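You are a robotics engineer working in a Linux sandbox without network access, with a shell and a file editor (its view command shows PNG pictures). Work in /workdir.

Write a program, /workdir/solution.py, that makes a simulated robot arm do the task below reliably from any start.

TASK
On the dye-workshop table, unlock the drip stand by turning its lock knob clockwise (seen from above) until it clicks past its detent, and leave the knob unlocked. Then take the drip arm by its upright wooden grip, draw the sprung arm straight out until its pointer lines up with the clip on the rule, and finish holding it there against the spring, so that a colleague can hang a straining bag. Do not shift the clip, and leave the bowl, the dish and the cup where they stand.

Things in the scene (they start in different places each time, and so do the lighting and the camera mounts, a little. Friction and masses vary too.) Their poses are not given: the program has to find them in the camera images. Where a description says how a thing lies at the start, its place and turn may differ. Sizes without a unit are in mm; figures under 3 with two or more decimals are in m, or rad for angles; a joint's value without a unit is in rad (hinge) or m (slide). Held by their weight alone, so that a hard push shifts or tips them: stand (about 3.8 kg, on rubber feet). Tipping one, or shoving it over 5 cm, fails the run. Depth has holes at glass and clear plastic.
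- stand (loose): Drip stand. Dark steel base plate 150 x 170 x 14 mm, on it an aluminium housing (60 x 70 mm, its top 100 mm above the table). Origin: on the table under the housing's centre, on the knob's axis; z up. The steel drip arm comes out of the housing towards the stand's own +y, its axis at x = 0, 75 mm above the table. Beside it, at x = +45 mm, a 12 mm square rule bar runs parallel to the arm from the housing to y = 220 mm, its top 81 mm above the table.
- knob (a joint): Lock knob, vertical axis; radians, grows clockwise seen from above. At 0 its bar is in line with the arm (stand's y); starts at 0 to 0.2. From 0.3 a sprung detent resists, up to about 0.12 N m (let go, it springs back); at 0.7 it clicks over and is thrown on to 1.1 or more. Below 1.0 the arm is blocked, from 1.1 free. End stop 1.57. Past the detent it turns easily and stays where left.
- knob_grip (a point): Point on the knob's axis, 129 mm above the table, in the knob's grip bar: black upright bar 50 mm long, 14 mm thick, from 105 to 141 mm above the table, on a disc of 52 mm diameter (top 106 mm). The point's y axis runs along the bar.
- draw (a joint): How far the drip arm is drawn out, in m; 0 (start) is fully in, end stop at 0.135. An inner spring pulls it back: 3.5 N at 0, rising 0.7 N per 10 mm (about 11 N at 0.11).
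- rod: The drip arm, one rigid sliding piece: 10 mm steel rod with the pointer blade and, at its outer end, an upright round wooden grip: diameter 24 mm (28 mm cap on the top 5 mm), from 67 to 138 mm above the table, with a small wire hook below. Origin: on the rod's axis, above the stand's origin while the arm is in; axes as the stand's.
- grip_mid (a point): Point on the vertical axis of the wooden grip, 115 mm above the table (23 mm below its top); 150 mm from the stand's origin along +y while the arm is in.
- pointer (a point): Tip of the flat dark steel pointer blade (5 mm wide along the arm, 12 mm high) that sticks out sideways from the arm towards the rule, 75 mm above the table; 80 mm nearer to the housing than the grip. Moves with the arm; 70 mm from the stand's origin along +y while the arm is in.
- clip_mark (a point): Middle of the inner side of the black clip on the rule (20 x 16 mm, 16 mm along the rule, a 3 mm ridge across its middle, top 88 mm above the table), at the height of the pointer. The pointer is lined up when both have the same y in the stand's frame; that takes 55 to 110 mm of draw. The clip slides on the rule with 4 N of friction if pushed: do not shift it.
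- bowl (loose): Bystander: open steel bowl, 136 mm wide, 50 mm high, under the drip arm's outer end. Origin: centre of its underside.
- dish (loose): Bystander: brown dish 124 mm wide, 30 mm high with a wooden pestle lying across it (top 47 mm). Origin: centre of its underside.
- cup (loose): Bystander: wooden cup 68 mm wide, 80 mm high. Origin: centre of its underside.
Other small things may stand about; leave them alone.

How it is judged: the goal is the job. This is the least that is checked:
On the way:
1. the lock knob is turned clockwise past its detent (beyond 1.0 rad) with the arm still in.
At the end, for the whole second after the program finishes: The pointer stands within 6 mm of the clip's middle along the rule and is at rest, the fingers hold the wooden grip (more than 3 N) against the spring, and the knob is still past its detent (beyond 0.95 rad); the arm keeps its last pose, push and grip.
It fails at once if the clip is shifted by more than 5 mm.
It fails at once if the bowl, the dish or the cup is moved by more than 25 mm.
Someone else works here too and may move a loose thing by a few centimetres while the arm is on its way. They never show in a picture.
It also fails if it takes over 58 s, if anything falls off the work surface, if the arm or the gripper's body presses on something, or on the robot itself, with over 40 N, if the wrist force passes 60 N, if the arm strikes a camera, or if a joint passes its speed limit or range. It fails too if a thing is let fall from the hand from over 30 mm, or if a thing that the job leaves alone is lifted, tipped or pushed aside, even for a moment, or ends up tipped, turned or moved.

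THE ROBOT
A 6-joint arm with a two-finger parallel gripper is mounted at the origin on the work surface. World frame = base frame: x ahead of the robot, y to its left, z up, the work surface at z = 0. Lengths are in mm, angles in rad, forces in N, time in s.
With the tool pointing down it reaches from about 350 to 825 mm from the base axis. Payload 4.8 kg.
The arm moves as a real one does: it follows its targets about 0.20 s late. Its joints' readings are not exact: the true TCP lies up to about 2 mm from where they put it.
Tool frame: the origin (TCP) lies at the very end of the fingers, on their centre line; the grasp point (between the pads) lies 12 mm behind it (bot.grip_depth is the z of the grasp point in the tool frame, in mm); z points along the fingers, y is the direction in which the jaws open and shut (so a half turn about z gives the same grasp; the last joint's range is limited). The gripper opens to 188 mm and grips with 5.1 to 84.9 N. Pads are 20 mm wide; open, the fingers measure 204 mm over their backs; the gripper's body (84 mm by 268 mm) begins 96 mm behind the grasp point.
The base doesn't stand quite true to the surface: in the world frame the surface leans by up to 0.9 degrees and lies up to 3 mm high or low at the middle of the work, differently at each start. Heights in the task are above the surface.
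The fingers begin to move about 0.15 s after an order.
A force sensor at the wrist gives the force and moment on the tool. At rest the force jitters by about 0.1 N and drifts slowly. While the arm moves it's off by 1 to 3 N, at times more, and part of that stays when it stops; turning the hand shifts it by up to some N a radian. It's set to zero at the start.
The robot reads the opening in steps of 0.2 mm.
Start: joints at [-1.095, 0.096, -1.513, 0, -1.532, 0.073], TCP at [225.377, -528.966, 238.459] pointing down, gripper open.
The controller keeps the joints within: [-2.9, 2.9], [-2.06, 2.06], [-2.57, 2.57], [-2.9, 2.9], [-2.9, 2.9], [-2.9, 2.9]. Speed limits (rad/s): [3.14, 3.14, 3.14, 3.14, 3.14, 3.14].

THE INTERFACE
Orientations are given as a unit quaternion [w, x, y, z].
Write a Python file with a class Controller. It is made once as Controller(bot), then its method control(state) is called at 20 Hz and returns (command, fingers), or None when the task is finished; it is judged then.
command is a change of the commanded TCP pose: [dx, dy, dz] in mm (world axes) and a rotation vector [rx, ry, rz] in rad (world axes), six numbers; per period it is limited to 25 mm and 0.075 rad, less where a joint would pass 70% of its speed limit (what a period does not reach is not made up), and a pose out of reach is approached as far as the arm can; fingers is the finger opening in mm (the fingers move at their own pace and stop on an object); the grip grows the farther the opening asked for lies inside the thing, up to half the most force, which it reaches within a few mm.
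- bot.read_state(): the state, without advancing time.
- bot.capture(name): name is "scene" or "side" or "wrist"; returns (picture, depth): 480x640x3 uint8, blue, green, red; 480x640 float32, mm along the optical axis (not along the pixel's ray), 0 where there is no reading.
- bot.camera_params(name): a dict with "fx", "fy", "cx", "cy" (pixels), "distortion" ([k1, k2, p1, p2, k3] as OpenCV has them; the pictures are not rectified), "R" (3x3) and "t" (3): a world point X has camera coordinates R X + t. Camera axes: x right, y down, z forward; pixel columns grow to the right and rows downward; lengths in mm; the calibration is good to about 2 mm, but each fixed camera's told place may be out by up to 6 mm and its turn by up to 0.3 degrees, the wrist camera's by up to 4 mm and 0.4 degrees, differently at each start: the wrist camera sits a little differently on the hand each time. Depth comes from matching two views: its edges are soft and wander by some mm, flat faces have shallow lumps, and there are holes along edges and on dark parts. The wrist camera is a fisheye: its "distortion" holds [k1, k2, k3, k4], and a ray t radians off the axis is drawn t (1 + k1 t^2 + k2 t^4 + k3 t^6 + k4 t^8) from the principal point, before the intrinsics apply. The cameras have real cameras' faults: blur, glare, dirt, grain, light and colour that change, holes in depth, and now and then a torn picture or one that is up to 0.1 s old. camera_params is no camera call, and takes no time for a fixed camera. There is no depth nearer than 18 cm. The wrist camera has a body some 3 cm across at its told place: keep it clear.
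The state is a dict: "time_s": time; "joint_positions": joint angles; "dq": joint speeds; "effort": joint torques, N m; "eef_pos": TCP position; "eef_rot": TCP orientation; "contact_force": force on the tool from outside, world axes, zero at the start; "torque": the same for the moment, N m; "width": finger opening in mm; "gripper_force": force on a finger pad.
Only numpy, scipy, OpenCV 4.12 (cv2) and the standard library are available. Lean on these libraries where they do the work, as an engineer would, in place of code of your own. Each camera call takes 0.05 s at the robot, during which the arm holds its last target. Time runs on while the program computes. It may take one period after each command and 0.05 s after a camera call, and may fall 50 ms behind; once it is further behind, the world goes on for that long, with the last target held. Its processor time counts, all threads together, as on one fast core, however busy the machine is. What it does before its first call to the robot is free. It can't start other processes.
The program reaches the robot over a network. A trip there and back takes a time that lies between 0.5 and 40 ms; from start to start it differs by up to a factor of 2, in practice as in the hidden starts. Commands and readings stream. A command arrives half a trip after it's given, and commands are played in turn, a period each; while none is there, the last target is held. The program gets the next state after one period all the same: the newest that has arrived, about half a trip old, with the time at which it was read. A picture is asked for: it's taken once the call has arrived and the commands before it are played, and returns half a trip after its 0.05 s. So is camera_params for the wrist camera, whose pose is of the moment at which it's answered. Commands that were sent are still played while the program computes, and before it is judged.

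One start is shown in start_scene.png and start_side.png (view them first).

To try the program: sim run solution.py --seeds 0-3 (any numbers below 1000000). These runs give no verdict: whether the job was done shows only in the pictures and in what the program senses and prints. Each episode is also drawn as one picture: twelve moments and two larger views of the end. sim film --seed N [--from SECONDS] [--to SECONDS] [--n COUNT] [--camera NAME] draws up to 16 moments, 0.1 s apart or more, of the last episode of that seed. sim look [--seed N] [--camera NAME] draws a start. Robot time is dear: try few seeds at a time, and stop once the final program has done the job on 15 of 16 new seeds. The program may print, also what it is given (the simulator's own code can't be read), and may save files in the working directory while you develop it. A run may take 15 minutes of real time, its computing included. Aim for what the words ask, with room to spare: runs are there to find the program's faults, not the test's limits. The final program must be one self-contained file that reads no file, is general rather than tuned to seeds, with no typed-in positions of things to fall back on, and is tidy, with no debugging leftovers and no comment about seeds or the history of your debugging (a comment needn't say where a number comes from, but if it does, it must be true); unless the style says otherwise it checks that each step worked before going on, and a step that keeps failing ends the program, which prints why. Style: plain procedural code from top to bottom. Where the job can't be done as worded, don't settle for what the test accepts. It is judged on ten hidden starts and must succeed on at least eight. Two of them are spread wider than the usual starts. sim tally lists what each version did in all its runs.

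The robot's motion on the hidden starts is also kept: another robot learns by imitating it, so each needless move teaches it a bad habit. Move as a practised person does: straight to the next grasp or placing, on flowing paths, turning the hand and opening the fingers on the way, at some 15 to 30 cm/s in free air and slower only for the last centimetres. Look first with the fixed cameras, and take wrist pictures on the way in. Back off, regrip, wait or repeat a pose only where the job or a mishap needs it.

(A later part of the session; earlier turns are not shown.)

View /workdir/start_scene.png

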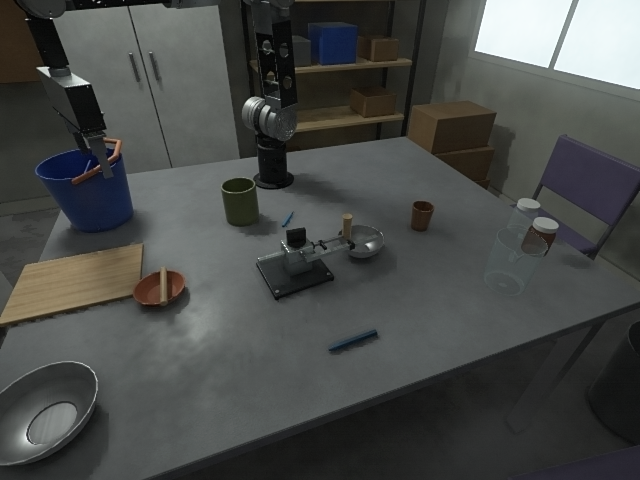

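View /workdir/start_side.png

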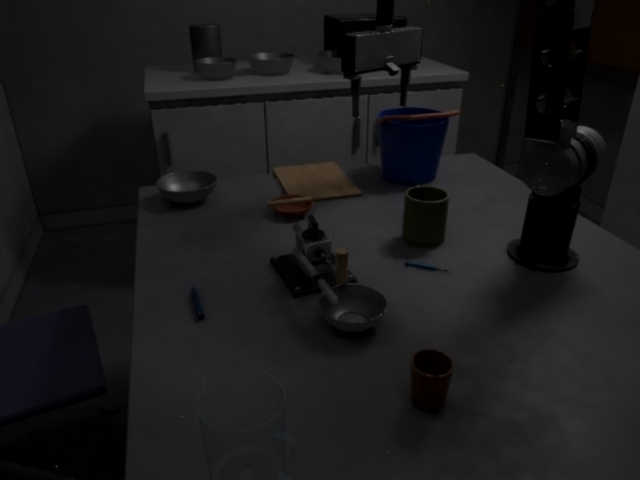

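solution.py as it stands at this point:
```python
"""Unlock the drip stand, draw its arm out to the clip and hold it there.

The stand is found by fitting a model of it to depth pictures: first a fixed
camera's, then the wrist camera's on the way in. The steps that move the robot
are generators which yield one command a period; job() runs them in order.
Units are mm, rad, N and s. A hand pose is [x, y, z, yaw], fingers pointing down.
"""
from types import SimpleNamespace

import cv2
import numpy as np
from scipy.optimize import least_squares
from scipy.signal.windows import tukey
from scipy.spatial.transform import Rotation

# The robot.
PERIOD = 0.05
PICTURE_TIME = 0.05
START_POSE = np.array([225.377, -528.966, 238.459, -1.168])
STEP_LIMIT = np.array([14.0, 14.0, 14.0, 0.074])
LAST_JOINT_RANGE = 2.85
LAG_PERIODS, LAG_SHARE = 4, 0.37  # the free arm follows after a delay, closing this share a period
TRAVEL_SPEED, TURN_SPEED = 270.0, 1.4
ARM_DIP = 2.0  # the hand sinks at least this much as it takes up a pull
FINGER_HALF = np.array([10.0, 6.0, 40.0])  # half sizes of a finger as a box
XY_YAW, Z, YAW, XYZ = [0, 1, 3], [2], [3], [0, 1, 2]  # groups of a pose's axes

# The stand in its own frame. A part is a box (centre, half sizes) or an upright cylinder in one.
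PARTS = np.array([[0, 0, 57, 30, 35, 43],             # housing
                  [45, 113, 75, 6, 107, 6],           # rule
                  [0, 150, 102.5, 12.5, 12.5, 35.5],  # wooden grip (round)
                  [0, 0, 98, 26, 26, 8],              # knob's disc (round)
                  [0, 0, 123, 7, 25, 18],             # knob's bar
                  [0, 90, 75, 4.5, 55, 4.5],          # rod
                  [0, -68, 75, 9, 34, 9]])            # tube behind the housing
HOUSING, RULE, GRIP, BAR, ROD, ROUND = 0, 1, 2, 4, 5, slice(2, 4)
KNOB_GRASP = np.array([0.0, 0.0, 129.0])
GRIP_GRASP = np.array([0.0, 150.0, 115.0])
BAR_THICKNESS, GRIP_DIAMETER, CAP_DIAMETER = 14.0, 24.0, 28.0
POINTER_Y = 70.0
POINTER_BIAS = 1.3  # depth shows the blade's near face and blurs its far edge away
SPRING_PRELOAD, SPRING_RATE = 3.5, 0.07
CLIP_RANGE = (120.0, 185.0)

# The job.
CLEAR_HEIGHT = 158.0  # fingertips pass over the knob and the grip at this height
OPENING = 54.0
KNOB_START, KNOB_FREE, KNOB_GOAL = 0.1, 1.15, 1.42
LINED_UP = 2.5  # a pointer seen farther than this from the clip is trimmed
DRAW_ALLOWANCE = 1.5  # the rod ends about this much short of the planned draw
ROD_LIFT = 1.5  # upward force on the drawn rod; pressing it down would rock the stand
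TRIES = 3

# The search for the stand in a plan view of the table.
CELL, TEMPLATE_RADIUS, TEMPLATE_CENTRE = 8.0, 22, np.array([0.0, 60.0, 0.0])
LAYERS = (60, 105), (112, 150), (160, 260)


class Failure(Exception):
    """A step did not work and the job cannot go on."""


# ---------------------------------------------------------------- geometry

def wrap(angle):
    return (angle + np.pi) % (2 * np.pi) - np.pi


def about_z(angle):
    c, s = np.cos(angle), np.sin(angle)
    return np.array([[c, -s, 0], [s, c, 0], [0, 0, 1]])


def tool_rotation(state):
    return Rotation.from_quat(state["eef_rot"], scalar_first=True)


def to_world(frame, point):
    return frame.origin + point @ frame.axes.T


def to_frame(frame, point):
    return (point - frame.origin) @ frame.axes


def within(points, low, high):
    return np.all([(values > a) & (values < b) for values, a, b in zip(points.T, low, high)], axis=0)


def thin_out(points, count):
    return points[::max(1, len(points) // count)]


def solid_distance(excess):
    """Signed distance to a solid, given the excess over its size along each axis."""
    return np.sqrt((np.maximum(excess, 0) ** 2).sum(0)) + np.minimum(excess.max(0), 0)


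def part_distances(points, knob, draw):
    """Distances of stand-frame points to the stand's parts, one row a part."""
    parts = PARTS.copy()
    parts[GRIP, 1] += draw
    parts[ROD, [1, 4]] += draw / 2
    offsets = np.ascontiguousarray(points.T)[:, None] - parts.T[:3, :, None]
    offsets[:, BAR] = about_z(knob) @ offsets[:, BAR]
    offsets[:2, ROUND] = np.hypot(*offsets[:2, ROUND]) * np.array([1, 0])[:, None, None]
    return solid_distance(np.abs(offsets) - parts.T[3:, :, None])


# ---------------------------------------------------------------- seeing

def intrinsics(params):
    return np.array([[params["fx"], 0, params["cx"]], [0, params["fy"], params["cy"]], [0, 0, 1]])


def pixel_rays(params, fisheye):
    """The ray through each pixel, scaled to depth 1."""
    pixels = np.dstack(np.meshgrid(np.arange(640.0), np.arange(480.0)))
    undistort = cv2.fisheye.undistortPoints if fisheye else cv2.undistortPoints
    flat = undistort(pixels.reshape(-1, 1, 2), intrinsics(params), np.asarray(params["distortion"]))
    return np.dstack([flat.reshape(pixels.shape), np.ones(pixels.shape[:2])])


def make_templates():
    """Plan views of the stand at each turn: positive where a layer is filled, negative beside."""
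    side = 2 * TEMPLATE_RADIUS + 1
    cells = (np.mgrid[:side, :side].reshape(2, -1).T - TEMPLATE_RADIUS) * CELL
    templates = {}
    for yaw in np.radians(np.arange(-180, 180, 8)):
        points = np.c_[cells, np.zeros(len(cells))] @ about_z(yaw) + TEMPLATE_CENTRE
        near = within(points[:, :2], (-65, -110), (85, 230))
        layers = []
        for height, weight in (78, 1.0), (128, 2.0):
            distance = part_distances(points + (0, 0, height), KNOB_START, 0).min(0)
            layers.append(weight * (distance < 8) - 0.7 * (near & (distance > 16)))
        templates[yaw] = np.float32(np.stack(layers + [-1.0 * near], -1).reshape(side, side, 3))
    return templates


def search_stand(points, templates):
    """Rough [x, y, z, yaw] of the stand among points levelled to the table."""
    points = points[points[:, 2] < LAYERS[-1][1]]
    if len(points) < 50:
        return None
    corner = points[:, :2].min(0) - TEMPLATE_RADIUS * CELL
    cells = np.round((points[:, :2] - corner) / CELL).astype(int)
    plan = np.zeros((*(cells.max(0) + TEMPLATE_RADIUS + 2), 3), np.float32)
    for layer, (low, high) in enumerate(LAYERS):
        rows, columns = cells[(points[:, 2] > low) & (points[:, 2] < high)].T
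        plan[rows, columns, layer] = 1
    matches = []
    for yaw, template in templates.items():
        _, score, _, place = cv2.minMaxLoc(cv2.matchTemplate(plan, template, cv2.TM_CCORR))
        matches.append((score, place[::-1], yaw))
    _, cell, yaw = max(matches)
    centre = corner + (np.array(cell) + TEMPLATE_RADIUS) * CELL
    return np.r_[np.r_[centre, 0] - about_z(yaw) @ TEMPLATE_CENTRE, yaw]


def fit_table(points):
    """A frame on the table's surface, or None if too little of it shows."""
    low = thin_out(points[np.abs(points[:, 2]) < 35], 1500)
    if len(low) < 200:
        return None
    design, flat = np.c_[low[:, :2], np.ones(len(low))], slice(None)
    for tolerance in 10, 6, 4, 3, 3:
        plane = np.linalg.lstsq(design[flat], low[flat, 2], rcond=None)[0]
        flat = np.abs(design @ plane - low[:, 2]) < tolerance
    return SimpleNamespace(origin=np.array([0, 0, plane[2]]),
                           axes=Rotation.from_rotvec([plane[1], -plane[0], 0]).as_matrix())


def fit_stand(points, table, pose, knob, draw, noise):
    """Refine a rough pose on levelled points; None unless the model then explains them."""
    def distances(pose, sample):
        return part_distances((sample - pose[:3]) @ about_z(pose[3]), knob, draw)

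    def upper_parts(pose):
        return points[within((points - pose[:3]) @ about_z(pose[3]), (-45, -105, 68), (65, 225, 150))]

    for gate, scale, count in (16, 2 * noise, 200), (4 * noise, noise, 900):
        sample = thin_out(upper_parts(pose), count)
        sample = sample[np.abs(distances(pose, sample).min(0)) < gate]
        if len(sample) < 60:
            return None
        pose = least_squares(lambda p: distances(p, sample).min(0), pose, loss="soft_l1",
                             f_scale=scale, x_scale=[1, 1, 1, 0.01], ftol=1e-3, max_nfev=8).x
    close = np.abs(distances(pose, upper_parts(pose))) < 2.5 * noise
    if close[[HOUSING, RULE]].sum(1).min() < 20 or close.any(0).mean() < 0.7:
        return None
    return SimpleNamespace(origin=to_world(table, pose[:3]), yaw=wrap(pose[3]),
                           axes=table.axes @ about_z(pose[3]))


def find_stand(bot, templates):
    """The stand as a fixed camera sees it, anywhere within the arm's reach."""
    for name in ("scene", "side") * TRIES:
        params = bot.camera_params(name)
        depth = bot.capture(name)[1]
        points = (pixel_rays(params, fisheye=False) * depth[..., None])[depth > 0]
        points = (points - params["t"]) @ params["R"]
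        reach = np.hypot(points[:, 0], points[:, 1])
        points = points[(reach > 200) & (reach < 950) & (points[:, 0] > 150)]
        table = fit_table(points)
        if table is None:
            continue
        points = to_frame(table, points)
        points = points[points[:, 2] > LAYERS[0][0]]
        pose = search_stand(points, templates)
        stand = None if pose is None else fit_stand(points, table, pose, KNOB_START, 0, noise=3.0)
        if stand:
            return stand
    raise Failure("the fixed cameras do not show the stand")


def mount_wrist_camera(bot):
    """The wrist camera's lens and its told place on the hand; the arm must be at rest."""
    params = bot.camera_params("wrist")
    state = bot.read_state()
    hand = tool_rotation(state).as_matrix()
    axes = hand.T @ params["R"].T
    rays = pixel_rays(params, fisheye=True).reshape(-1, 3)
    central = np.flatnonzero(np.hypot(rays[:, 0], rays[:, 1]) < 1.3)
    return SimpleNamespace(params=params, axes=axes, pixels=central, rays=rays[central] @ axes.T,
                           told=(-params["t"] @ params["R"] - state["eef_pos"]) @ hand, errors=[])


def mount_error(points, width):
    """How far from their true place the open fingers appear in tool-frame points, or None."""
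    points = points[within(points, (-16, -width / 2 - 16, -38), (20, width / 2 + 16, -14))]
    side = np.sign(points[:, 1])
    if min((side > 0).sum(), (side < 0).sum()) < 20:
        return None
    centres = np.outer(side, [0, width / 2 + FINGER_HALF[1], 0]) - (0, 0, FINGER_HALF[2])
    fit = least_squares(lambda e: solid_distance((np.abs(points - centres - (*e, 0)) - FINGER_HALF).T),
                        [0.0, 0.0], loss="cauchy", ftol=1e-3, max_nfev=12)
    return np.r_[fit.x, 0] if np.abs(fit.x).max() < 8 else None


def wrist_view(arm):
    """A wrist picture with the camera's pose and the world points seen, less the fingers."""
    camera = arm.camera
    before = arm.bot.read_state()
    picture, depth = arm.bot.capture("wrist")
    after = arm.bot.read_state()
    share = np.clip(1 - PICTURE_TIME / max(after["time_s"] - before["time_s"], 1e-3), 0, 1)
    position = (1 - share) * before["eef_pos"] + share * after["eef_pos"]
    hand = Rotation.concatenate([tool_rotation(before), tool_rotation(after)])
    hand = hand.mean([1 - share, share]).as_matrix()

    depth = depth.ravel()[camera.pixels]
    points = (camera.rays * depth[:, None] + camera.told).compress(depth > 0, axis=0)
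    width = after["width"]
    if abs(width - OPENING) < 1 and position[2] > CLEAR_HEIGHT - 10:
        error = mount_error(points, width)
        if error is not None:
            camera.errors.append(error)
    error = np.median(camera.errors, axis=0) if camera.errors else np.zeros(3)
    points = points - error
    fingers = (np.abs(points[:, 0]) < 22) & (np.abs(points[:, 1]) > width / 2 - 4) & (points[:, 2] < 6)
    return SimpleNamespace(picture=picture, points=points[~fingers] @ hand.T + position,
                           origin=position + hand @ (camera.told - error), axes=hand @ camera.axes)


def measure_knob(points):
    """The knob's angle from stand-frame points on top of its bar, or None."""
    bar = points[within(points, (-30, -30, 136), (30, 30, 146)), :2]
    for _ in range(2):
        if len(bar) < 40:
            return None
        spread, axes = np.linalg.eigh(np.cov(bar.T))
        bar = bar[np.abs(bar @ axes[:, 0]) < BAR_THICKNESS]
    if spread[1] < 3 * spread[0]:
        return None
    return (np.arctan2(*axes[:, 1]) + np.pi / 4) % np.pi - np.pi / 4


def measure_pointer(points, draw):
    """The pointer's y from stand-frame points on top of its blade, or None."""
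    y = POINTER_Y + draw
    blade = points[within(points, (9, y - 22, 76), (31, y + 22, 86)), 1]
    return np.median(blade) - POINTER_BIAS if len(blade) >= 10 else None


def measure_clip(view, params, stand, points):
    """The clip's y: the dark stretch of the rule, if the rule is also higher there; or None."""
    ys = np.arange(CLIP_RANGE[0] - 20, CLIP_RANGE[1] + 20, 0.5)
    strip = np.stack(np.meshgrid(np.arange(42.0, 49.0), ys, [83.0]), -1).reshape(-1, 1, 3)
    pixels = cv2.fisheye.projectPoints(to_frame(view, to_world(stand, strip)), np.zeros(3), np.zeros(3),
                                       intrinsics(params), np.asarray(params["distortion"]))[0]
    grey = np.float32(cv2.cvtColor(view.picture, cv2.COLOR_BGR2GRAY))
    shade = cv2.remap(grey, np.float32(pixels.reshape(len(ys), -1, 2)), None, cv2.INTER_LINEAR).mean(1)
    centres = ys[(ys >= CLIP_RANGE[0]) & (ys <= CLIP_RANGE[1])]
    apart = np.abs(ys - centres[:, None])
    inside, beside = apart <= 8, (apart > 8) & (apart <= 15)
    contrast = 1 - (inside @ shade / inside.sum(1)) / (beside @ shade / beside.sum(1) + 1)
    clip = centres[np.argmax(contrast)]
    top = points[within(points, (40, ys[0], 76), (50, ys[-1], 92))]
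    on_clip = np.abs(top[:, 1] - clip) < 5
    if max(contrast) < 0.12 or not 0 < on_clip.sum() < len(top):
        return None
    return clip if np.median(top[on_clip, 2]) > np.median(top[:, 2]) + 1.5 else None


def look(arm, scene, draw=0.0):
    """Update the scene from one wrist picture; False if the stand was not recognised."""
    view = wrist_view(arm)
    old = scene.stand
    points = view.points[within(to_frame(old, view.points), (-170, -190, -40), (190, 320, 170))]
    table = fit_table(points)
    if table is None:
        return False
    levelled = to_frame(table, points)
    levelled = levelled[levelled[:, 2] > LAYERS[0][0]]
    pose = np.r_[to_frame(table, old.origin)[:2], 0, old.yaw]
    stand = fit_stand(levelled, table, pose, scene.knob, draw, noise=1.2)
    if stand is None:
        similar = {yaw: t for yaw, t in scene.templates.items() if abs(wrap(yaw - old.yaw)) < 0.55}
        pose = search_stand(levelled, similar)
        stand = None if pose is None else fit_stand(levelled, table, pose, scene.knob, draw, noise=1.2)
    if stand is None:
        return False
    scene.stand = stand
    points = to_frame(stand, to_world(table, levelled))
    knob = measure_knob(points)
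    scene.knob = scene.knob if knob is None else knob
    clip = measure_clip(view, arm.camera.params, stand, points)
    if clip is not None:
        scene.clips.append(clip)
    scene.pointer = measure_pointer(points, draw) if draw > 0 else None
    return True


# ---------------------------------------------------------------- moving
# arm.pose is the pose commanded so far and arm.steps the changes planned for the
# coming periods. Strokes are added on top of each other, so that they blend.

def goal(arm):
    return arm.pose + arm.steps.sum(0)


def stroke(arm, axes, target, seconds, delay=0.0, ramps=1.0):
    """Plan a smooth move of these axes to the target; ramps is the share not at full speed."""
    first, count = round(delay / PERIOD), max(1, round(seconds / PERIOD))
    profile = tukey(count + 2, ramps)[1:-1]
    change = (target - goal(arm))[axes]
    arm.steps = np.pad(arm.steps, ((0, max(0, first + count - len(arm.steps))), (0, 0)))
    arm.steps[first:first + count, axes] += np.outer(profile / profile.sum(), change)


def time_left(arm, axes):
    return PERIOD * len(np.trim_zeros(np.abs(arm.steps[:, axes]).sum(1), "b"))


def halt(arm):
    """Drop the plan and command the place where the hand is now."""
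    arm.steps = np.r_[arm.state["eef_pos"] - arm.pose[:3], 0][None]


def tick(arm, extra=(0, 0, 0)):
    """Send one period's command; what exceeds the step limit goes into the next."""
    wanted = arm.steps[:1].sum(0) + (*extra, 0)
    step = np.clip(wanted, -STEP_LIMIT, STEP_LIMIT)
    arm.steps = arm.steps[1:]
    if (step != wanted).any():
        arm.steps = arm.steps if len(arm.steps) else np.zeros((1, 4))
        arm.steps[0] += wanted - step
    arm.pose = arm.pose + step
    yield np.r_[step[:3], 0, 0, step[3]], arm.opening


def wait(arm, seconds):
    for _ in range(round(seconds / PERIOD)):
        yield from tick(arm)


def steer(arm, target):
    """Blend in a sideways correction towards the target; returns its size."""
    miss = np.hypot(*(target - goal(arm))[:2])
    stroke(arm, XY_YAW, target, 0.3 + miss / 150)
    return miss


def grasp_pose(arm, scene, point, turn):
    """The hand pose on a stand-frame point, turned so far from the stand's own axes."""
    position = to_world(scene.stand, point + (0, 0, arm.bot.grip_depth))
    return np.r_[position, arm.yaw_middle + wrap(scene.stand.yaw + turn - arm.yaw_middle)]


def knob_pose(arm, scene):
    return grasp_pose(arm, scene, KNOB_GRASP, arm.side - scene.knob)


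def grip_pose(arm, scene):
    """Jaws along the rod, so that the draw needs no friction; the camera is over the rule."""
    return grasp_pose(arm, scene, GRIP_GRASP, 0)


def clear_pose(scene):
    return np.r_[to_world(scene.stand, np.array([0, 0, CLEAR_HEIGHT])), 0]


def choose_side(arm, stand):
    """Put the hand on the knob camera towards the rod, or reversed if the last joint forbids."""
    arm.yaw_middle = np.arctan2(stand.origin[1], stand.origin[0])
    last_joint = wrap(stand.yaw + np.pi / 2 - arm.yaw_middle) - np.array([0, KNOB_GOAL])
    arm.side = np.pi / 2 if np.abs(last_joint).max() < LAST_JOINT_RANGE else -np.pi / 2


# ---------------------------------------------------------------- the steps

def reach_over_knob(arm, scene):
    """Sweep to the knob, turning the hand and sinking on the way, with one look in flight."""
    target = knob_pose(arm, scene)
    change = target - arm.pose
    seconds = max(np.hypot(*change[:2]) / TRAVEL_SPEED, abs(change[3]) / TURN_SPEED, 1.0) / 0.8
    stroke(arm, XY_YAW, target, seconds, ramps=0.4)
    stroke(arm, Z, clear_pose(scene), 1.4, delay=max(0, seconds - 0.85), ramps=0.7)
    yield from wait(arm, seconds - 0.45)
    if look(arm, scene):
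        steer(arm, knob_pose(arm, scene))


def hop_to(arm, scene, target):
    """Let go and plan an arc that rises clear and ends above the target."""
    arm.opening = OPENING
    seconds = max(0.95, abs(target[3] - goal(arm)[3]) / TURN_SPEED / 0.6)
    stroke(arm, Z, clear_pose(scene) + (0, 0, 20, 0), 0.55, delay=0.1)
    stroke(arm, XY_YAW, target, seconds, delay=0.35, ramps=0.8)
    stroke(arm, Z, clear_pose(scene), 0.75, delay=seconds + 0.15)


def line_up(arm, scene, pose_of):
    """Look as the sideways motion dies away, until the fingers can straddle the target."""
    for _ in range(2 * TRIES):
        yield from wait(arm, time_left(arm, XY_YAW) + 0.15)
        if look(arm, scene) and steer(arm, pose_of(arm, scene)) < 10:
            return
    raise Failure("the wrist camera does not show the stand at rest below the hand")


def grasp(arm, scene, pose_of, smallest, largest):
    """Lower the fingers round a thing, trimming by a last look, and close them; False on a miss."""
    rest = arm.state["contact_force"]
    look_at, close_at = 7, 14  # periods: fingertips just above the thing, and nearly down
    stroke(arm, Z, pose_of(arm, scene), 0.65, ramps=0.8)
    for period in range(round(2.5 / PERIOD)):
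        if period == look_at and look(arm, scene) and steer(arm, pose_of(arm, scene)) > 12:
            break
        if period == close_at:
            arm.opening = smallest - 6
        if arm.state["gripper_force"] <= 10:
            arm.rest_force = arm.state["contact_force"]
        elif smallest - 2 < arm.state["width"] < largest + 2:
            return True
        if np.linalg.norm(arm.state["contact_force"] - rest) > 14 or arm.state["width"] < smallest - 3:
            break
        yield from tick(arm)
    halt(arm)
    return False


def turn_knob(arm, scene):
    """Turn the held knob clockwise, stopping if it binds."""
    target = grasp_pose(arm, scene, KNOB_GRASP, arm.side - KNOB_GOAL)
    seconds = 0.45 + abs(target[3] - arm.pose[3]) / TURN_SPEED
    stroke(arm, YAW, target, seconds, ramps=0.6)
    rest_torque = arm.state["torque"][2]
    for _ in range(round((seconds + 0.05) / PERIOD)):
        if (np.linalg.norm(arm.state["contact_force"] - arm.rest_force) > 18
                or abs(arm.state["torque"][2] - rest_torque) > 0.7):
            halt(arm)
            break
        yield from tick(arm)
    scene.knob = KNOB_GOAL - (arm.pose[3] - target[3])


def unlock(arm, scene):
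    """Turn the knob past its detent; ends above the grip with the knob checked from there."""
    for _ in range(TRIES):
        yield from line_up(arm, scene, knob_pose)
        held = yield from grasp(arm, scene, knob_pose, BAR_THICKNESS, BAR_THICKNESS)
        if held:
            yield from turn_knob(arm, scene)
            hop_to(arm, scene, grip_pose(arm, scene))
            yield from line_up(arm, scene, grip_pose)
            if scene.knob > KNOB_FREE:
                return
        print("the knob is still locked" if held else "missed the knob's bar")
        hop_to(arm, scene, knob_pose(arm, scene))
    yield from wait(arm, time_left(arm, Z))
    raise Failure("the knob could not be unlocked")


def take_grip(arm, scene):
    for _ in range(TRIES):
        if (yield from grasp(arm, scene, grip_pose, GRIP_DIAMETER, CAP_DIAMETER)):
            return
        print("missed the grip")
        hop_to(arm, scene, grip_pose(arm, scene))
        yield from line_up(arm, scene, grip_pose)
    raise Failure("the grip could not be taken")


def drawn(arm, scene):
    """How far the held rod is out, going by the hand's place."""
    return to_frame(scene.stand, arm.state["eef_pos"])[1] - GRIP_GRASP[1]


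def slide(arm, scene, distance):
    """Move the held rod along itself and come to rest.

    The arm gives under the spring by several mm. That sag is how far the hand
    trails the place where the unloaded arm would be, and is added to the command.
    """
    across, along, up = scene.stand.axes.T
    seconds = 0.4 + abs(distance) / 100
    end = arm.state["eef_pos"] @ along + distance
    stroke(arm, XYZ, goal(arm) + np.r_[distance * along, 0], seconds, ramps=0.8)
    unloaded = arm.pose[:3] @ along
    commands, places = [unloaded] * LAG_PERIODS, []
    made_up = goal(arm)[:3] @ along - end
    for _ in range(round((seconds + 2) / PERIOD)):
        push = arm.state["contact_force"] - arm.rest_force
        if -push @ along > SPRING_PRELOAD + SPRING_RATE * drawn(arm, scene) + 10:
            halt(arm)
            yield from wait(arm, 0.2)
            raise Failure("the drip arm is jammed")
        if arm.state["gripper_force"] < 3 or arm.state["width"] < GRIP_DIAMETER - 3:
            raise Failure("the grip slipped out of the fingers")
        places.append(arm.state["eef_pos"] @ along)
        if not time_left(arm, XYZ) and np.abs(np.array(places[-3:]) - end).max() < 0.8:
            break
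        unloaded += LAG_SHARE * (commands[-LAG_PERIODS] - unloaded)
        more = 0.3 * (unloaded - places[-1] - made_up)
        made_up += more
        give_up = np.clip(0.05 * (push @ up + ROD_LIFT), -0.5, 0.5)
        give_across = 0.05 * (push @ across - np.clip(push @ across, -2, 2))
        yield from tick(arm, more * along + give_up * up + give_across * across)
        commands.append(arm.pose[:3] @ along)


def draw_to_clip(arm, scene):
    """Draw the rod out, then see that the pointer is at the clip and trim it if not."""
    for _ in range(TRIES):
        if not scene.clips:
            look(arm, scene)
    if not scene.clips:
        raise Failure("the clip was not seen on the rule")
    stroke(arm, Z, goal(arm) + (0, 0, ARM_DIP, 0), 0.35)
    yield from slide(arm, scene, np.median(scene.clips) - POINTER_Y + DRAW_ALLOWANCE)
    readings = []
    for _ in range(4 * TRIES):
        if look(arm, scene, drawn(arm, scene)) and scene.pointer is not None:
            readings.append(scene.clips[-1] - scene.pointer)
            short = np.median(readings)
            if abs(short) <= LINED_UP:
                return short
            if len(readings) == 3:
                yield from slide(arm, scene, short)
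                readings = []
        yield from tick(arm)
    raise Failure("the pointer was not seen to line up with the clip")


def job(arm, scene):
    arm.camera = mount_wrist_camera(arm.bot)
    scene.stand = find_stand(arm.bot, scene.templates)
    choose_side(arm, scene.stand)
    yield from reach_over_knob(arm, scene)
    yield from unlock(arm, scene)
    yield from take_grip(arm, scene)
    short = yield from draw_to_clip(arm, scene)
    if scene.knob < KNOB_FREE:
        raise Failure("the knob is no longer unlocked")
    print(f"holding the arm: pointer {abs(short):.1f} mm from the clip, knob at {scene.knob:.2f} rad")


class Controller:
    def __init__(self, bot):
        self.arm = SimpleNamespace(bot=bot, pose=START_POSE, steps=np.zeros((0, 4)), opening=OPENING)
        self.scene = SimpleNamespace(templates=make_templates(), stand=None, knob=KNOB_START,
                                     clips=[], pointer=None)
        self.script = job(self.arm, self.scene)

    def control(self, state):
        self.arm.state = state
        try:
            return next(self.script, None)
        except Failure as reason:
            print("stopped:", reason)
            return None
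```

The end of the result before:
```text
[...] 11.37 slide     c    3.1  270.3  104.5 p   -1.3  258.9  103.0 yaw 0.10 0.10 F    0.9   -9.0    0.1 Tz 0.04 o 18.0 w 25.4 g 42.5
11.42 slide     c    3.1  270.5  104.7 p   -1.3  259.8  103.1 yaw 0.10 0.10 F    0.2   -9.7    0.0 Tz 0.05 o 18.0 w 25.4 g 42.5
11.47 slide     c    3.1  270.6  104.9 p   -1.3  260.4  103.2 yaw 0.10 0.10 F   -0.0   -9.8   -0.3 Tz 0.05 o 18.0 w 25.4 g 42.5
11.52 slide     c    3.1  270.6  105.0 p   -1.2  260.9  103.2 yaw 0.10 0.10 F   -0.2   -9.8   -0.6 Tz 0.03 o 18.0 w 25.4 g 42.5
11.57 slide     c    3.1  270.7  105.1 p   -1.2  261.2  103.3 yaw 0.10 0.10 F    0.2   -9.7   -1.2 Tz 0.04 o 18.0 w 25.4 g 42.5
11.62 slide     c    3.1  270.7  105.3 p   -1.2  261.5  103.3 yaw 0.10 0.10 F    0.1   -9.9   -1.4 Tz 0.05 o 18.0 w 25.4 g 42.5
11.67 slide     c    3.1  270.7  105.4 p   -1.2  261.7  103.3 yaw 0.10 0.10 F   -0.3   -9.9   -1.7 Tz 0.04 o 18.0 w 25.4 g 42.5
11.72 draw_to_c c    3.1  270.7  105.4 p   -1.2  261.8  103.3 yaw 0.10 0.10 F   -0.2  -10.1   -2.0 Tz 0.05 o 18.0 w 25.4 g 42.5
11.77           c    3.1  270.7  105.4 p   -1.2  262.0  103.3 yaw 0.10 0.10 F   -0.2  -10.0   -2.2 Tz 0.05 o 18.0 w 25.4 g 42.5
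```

```bash
cd /workdir; python3 - <<'E'
s=open('solution.py').read()
def rep(a,b):
    global s
    assert a in s,a
    s=s.replace(a,b)
rep('ARM_DIP = 2.0  # the hand sinks at least this much as it takes up a pull','ARM_DIP = 4.0  # lift that offsets the hand\'s sinking as it starts to pull away from the base')
rep('ROD_LIFT = 1.5  # upward force on the drawn rod; pressing it down would rock the stand','ROD_PRESS = 1.5  # downward force on the rod: more would rock the stand, a lift lets it slide')
rep('0.05 * (push @ up + ROD_LIFT)','0.06 * (push @ up - ROD_PRESS)')
rep('''    stroke(arm, Z, goal(arm) + (0, 0, ARM_DIP, 0), 0.35)
''','''    outward = scene.stand.axes[:2, 1] @ arm.pose[:2] / np.hypot(*arm.pose[:2])
    stroke(arm, Z, goal(arm) + (0, 0, ARM_DIP * max(0, outward), 0), 0.35)
''')
open('solution.py','w').write(s)
E
mv data/r_* old/; cat solution.py devtail.py > dev.py; sim run dev.py --seeds 114 | grep -v 'drawn\|look t[0-7]'; for s in 15 16 1 3; do sim run dev.py --seeds $s | grep -v 'drawn\|look t[0-6]'; done; sim tally | tail -1
python3 - <<'E'
import pickle,glob,numpy as np
np.set_printoptions(suppress=True,precision=1,linewidth=220)
for f in sorted(glob.glob('data/r_*')):
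    L=pickle.load(open(f,'rb'));S=L['looks'][-1][2];T=[t for t in L['ticks'] if t[3]=='slide'];i=[t[3] for t in L['ticks']].index('slide')
    F0=L['ticks'][i-1][0]['contact_force'];p0=T[0][0]['eef_pos']
    print(f);print('  Fz',np.array([(t[0]['contact_force']-F0)[2] for t in T[::2]]));print('  z ',np.array([(t[0]['eef_pos']-p0)@S.axes[:,2] for t in T[::2]]))
E
python3 - <<'E'
s=open('chk.py').read().replace('to_stand','to_frame');open('chk.py','w').write(s)
E
python3 chk.py data/r_*
```

```text
seed 114: ran (12.04 s, 0.17 s of it while the program computed)
  peaks (forces smoothed over 0.04 s; joint_speed as a share of its limit): {'wrist_N': 11.75, 'joint_speed': 0.51}
  printed:
    fixed [ 552.8 -160.3  133.7] 0.141
    holding the arm: pointer 0.5 mm from the clip, knob at 1.38 rad
    data/r_553_-161.pkl end t 10.575
    {'reach_over_knob': 4.0, 'line_up': 6.5, 'grasp': 2.5, 'turn_knob': 8.7, 'slide': 12.0, '': 0.0} w 25.4 gf 42.5 F [  2.4 -11.8   1.8]
    slide Fz -3.7 10.9 q6 -1.84
1 run
seed 15: ran (12.33 s, 0.12 s of it while the program computed)
  peaks (forces smoothed over 0.04 s; joint_speed as a share of its limit): {'wrist_N': 10.83, 'joint_speed': 0.51}
  printed:
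    fixed [565.7  13.6 123.1] -0.302
    look t7.61 z182 True [563.7  13.7 132.4] yaw -0.334 knob 1.44 clip 173.0 ptr None kin  [ 0.2 -4. ] cpu 0.074
    look t8.03 z162 True [564.1  13.9 131.2] yaw -0.333 knob 1.40 clip 173.0 ptr None kin  [ 0.3 -4. ] cpu 0.087
    holding the arm: pointer 0.9 mm from the clip, knob at 1.40 rad
    data/r_566_15.pkl end t 10.8667
    {'reach_over_knob': 3.5, 'line_up': 5.7, 'grasp': 2.9, 'turn_knob': 6.1, 'slide': 10.4, '': 0.0} w 25.4 gf 42.5 F [-5.6 -9.5  1.2]
    slide Fz -0.5 8.7 q6 -1.12
1 run
seed 16: ran (11.97 s, 0.08 s of it while the program computed)
  peaks (forces smoothed over 0.04 s; joint_speed as a share of its limit): {'wrist_N': 11.1, 'joint_speed': 0.5}
  printed:
    fixed [514.3 -20.4 126.1] -0.107
    look t7.17 z186 True [508.6 -26.7 137. ] yaw -0.139 knob 1.42 clip 179.5 ptr None kin  [-2.2 -0.9] cpu 0.080
    look t7.60 z164 True [508.4 -26.2 136.9] yaw -0.139 knob 1.44 clip 179.0 ptr None kin  [-2.1 -0.9] cpu 0.064
    holding the arm: pointer 1.5 mm from the clip, knob at 1.44 rad
    data/r_513_-20.pkl end t 10.5167
    {'reach_over_knob': 4.5, 'line_up': 6.4, 'grasp': 3.8, 'turn_knob': 4.0, 'slide': 12.3, '': 0.0} w 25.4 gf 42.4 F [ -3.1 -11.    1.5]
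    slide Fz 0.5 11.3 q6 -1.23
1 run
seed 1: ran (11.8 s, 0.08 s of it while the program computed)
  peaks (forces smoothed over 0.04 s; joint_speed as a share of its limit): {'wrist_N': 11.25, 'joint_speed': 0.51}
  printed:
    fixed [510.2 -25.9 129.8] 0.292
    look t7.27 z180 True [503.2 -25.9 130.2] yaw 0.258 knob 1.37 clip 150.5 ptr None kin  [-2.9 -3.4] cpu 0.066
    look t7.68 z158 True [503.  -26.1 130.3] yaw 0.257 knob 1.40 clip 150.5 ptr None kin  [-2.9 -3.4] cpu 0.101
    holding the arm: pointer 0.3 mm from the clip, knob at 1.40 rad
    data/r_508_-25.pkl end t 10.35
    {'reach_over_knob': 5.3, 'line_up': 5.3, 'grasp': 4.3, 'turn_knob': 5.0, 'slide': 11.5, '': 0.0} w 25.4 gf 42.5 F [ 3.3 -9.1  1.6]
    slide Fz -0.6 9.9 q6 -1.77
1 run
seed 3: ran (11.65 s, 0.1 s of it while the program computed)
  peaks (forces smoothed over 0.04 s; joint_speed as a share of its limit): {'wrist_N': 11.22, 'joint_speed': 0.5}
  printed:
    fixed [ 473.2 -273.7  121.3] 0.059
    look t7.29 z156 True [ 471.9 -275.8  126.5] yaw 0.018 knob 1.41 clip 177.5 ptr None kin  [-0.4 -0.5] cpu 0.096
    holding the arm: pointer 0.1 mm from the clip, knob at 1.41 rad
    data/r_475_-273.pkl end t 10.2083
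    {'reach_over_knob': 1.9, 'line_up': 4.7, 'grasp': 2.0, 'turn_knob': 4.7, 'slide': 10.3, '': 0.0} w 25.4 gf 42.5 F [  0.4 -11.2   1.5]
    slide Fz -1.2 9.3 q6 -1.89
1 run
The program as it stands hasn't run.
data/r_475_-273.pkl
  Fz [ 0.9  1.   2.5  5.   7.4  9.3  7.8  4.6  1.9  0.2 -0.7 -1.  -0.8 -0.3  0.1  0.9  0.9  1.5  1.1  1.5  1.5  1.5]
  z  [ 0.   0.  -0.  -0.1 -0.3 -0.4 -0.4 -0.3 -0.3 -0.3 -0.3 -0.3 -0.4 -0.5 -0.6 -0.6 -0.6 -0.7 -0.7 -0.7 -0.7 -0.7]
data/r_508_-25.pkl
  Fz [ 0.5  2.   2.8  3.4  3.8  1.8  4.7  8.9  9.1  7.6  4.8  2.7  1.   0.4 -0.3 -0.5  0.4  1.   1.2]
  z  [ 0.  -0.  -0.1 -0.1 -0.1 -0.1 -0.3 -0.5 -0.6 -0.6 -0.5 -0.4 -0.4 -0.3 -0.3 -0.3 -0.4 -0.4 -0.4]
data/r_513_-20.pkl
  Fz [ 0.7  0.6  0.5  5.  11.3 10.5  7.8  4.9  3.9  1.8  1.6  1.9  2.4  1.7  1.7  1.8  1.7  1.5  1.3  1.3  1.3  1.5]
  z  [ 0.   0.  -0.  -0.2 -0.4 -0.5 -0.4 -0.3 -0.2 -0.1 -0.  -0.  -0.1 -0.  -0.  -0.  -0.  -0.  -0.  -0.1 -0.  -0. ]
data/r_553_-161.pkl
  Fz [-0.   1.2  1.2  3.9  5.9  7.3 10.9  8.5  5.8  3.7  1.8 -0.2 -1.8 -2.  -3.4 -3.7 -0.8  1.1  1.9  1.7  1.6  1.8]
  z  [ 0.  -0.1 -0.  -0.1 -0.3 -0.4 -0.5 -0.5 -0.5 -0.4 -0.3 -0.3 -0.3 -0.3 -0.2 -0.2 -0.4 -0.5 -0.6 -0.8 -0.9 -1. ]
data/r_566_15.pkl
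  Fz [-0.5  0.5  1.   6.   8.7  6.1  4.   3.1  1.8  2.   2.2  2.5  1.6  2.2  2.   1.2  1.   1.4  1.   1.   1.2]
  z  [ 0.  -0.  -0.  -0.2 -0.4 -0.3 -0.2 -0.2 -0.2 -0.2 -0.3 -0.4 -0.4 -0.4 -0.4 -0.4 -0.4 -0.4 -0.4 -0.4 -0.4]
data/r_475_-273.pkl rule rise far-near [ 0.22  0.13 -0.61 -0.64 -0.45 -0.25] 177.5
data/r_508_-25.pkl rule rise far-near [ 0.45 -0.58  0.07 -0.96 -0.82 -0.26] 151.0
data/r_513_-20.pkl rule rise far-near [-1.22 -0.3  -0.57  0.16 -0.01 -0.29] 179.5
data/r_553_-161.pkl rule rise far-near [-0.61 -0.19  0.33  0.2   0.25 -0.37] 181.5
data/r_566_15.pkl rule rise far-near [-0.98 -0.22  0.01 -0.23  0.23 -0.09] 173.5
```

```bash
cd /workdir; sim tally | tail -2; sim run solution.py --seeds 200-207 | grep -v 'drawn\|printed'; sim tally | tail -1
```

```text
version 12, dev.py: 5 runs, on seeds 1,3,15-16,114; peak wrist force 12 N, highest fall 0 mm, largest shift of a thing to be left alone 2 mm
The program as it stands hasn't run.
seed 200: ran (11.73 s, 0.08 s of it while the program computed)
  peaks (forces smoothed over 0.04 s; joint_speed as a share of its limit): {'wrist_N': 10.3, 'joint_speed': 0.5}
    holding the arm: pointer 0.7 mm from the clip, knob at 1.40 rad
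seed 201: ran (11.64 s, 0.1 s of it while the program computed)
  peaks (forces smoothed over 0.04 s; joint_speed as a share of its limit): {'wrist_N': 8.57, 'joint_speed': 0.51}
    holding the arm: pointer 1.3 mm from the clip, knob at 1.42 rad
seed 202: ran (11.31 s, 0.05 s of it while the program computed)
  peaks (forces smoothed over 0.04 s; joint_speed as a share of its limit): {'wrist_N': 10.53, 'joint_speed': 0.5}
    holding the arm: pointer 0.2 mm from the clip, knob at 1.38 rad
seed 203: ran (12.13 s, 0.1 s of it while the program computed)
  peaks (forces smoothed over 0.04 s; joint_speed as a share of its limit): {'wrist_N': 11.09, 'joint_speed': 0.51}
    holding the arm: pointer 2.0 mm from the clip, knob at 1.40 rad
seed 204: ran (11.16 s, 0.07 s of it while the program computed)
  peaks (forces smoothed over 0.04 s; joint_speed as a share of its limit): {'wrist_N': 8.76, 'joint_speed': 0.51}
    holding the arm: pointer 1.0 mm from the clip, knob at 1.38 rad
seed 205: ran (11.57 s, 0.09 s of it while the program computed)
  peaks (forces smoothed over 0.04 s; joint_speed as a share of its limit): {'wrist_N': 11.28, 'joint_speed': 0.5}
    holding the arm: pointer 0.4 mm from the clip, knob at 1.36 rad
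seed 206: ran (11.29 s, 0.08 s of it while the program computed)
  peaks (forces smoothed over 0.04 s; joint_speed as a share of its limit): {'wrist_N': 10.24, 'joint_speed': 0.5}
    holding the arm: pointer 0.5 mm from the clip, knob at 1.41 rad
seed 207: ran (11.31 s, 0.09 s of it while the program computed)
  peaks (forces smoothed over 0.04 s; joint_speed as a share of its limit): {'wrist_N': 9.43, 'joint_speed': 0.51}
    holding the arm: pointer 0.5 mm from the clip, knob at 1.43 rad
8 run
version 13, solution.py as it stands: 8 runs, on seeds 200-207; peak wrist force 11 N, highest fall 0 mm, largest shift of a thing to be left alone 1 mm
```

```bash
cd /workdir; sim run solution.py --seeds 208-215 | grep -v 'drawn\|printed'; sim tally | tail -1; python3 - <<'E'
import cv2,glob,numpy as np
o=[]
for s in range(200,216):
    im=cv2.imread(sorted(glob.glob('pics/film_*_%d.png'%s))[-1])
    c=cv2.resize(im[855:945,255:415],None,fx=3,fy=3,interpolation=cv2.INTER_CUBIC);c=cv2.normalize(c,None,0,255,cv2.NORM_MINMAX);cv2.putText(c,str(s),(5,20),0,.7,(0,255,0),2);o.append(c)
cv2.imwrite('a.png',np.vstack([np.hstack(o[i:i+4]) for i in range(0,16,4)]))
E
grep -n '#' solution.py
```

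View /workdir/a.png

```text
seed 208: ran (11.5 s, 0.09 s of it while the program computed)
  peaks (forces smoothed over 0.04 s; joint_speed as a share of its limit): {'wrist_N': 14.29, 'joint_speed': 0.5}
    holding the arm: pointer 1.0 mm from the clip, knob at 1.41 rad
seed 209: ran (11.51 s, 0.09 s of it while the program computed)
  peaks (forces smoothed over 0.04 s; joint_speed as a share of its limit): {'wrist_N': 10.85, 'joint_speed': 0.51}
    holding the arm: pointer 1.8 mm from the clip, knob at 1.39 rad
seed 210: ran (11.54 s, 0.08 s of it while the program computed)
  peaks (forces smoothed over 0.04 s; joint_speed as a share of its limit): {'wrist_N': 9.7, 'joint_speed': 0.51}
    holding the arm: pointer 0.4 mm from the clip, knob at 1.39 rad
seed 211: ran (11.84 s, 0.08 s of it while the program computed)
  peaks (forces smoothed over 0.04 s; joint_speed as a share of its limit): {'wrist_N': 11.28, 'joint_speed': 0.49}
    holding the arm: pointer 1.1 mm from the clip, knob at 1.40 rad
seed 212: ran (11.34 s, 0.09 s of it while the program computed)
  peaks (forces smoothed over 0.04 s; joint_speed as a share of its limit): {'wrist_N': 10.17, 'joint_speed': 0.5}
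    holding the arm: pointer 0.5 mm from the clip, knob at 1.37 rad
seed 213: ran (11.74 s, 0.07 s of it while the program computed)
  peaks (forces smoothed over 0.04 s; joint_speed as a share of its limit): {'wrist_N': 9.92, 'joint_speed': 0.5}
    holding the arm: pointer 0.0 mm from the clip, knob at 1.44 rad
seed 214: ran (11.64 s, 0.09 s of it while the program computed)
  peaks (forces smoothed over 0.04 s; joint_speed as a share of its limit): {'wrist_N': 10.14, 'joint_speed': 0.51}
    holding the arm: pointer 0.5 mm from the clip, knob at 1.41 rad
seed 215: ran (11.85 s, 0.09 s of it while the program computed)
  peaks (forces smoothed over 0.04 s; joint_speed as a share of its limit): {'wrist_N': 10.96, 'joint_speed': 0.51}
    holding the arm: pointer 0.6 mm from the clip, knob at 1.42 rad
8 run
version 13, solution.py as it stands: 16 runs, on seeds 200-215; peak wrist force 14 N, highest fall 0 mm, largest shift of a thing to be left alone 1 mm
16:# The robot.
22:LAG_PERIODS, LAG_SHARE = 4, 0.37  # the free arm follows after a delay, closing this share a period
24:ARM_DIP = 4.0  # lift that offsets the hand's sinking as it starts to pull away from the base
25:FINGER_HALF = np.array([10.0, 6.0, 40.0])  # half sizes of a finger as a box
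26:XY_YAW, Z, YAW, XYZ = [0, 1, 3], [2], [3], [0, 1, 2]  # groups of a pose's axes
28:# The stand in its own frame. A part is a box (centre, half sizes) or an upright cylinder in one.
29:PARTS = np.array([[0, 0, 57, 30, 35, 43],             # housing
30:                  [45, 113, 75, 6, 107, 6],           # rule
31:                  [0, 150, 102.5, 12.5, 12.5, 35.5],  # wooden grip (round)
32:                  [0, 0, 98, 26, 26, 8],              # knob's disc (round)
33:                  [0, 0, 123, 7, 25, 18],             # knob's bar
34:                  [0, 90, 75, 4.5, 55, 4.5],          # rod
35:                  [0, -68, 75, 9, 34, 9]])            # tube behind the housing
41:POINTER_BIAS = 1.3  # depth shows the blade's near face and blurs its far edge away
45:# The job.
46:CLEAR_HEIGHT = 158.0  # fingertips pass over the knob and the grip at this height
49:LINED_UP = 2.5  # a pointer seen farther than this from the clip is trimmed
50:DRAW_ALLOWANCE = 1.5  # the rod ends about this much short of the planned draw
51:ROD_PRESS = 1.5  # downward force on the rod: more would rock the stand, a lift lets it slide
54:# The search for the stand in a plan view of the table.
63:# ---------------------------------------------------------------- geometry
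110:# ---------------------------------------------------------------- seeing
334:# ---------------------------------------------------------------- moving
335:# arm.pose is the pose commanded so far and arm.steps the changes planned for the
336:# coming periods. Strokes are added on top of each other, so that they blend.
410:# ---------------------------------------------------------------- the steps
445:    look_at, close_at = 7, 14  # periods: fingertips just above the thing, and nearly down
```

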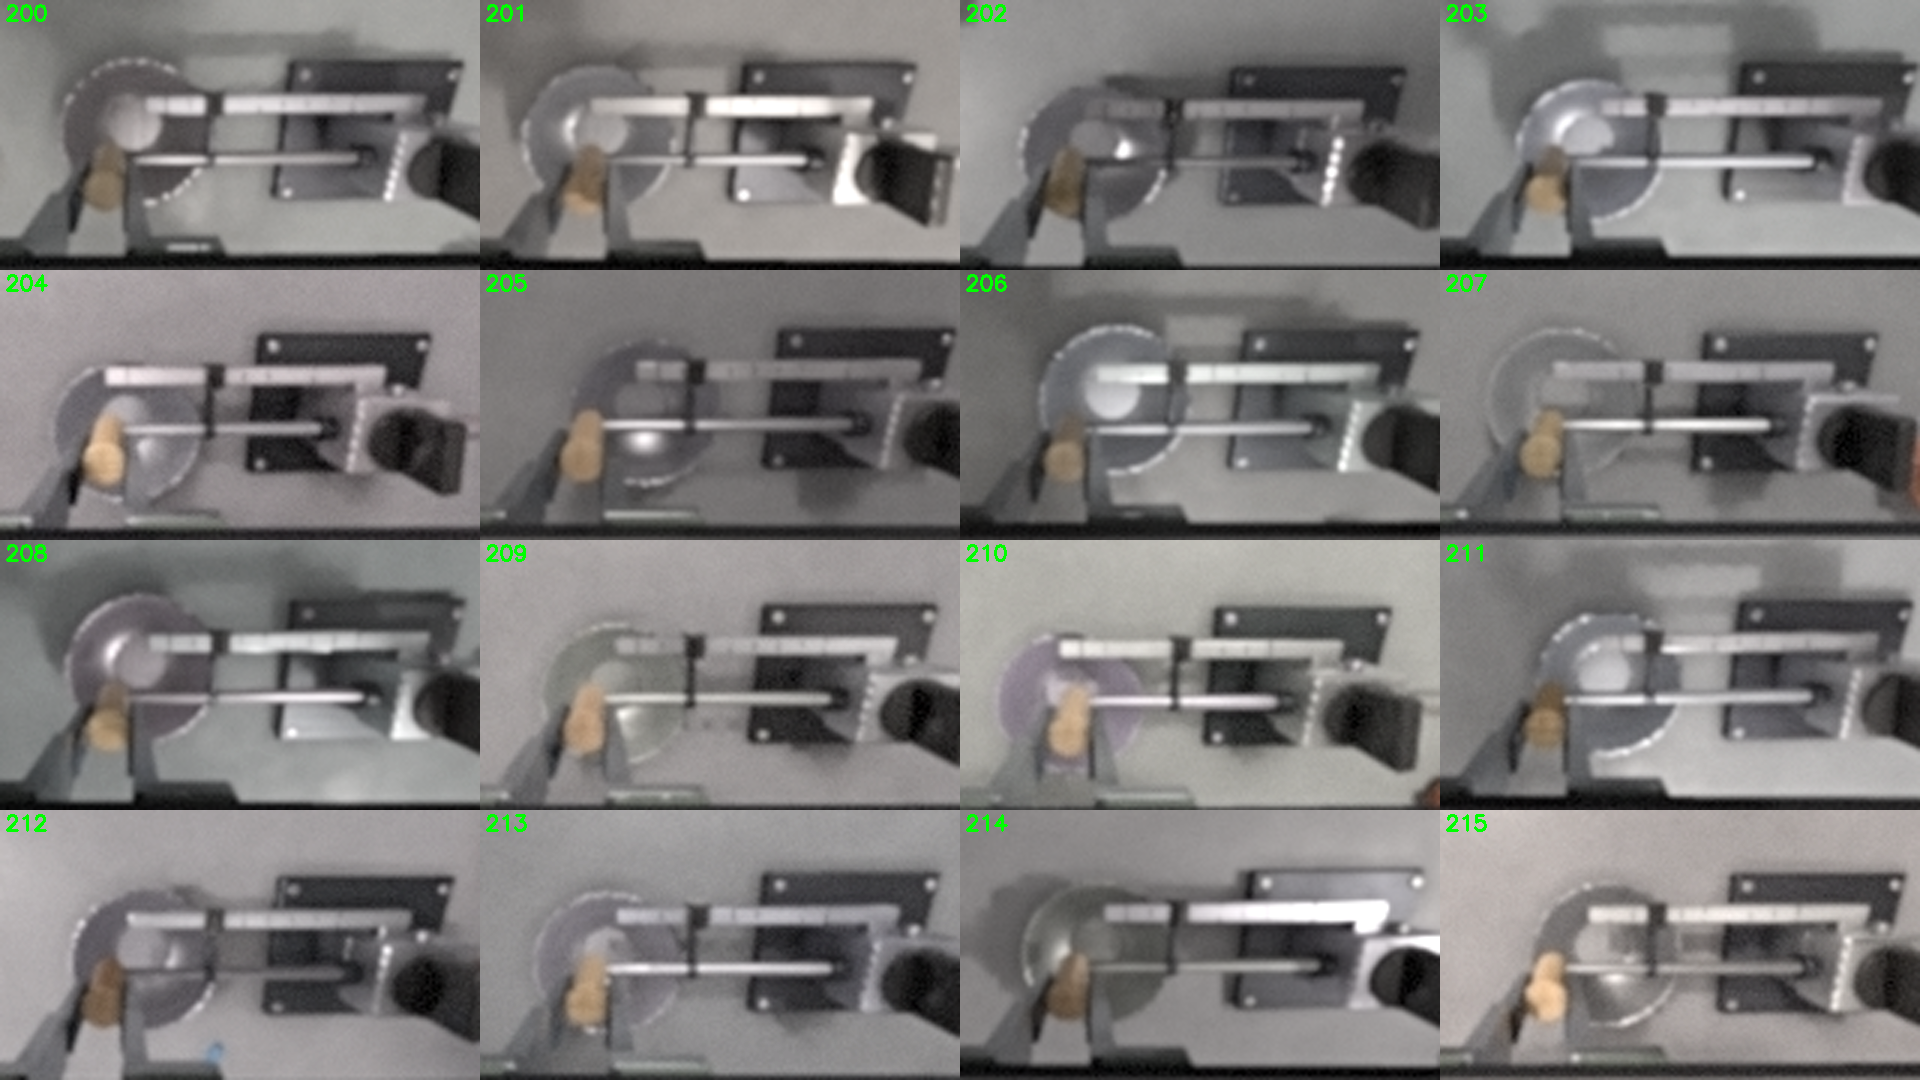

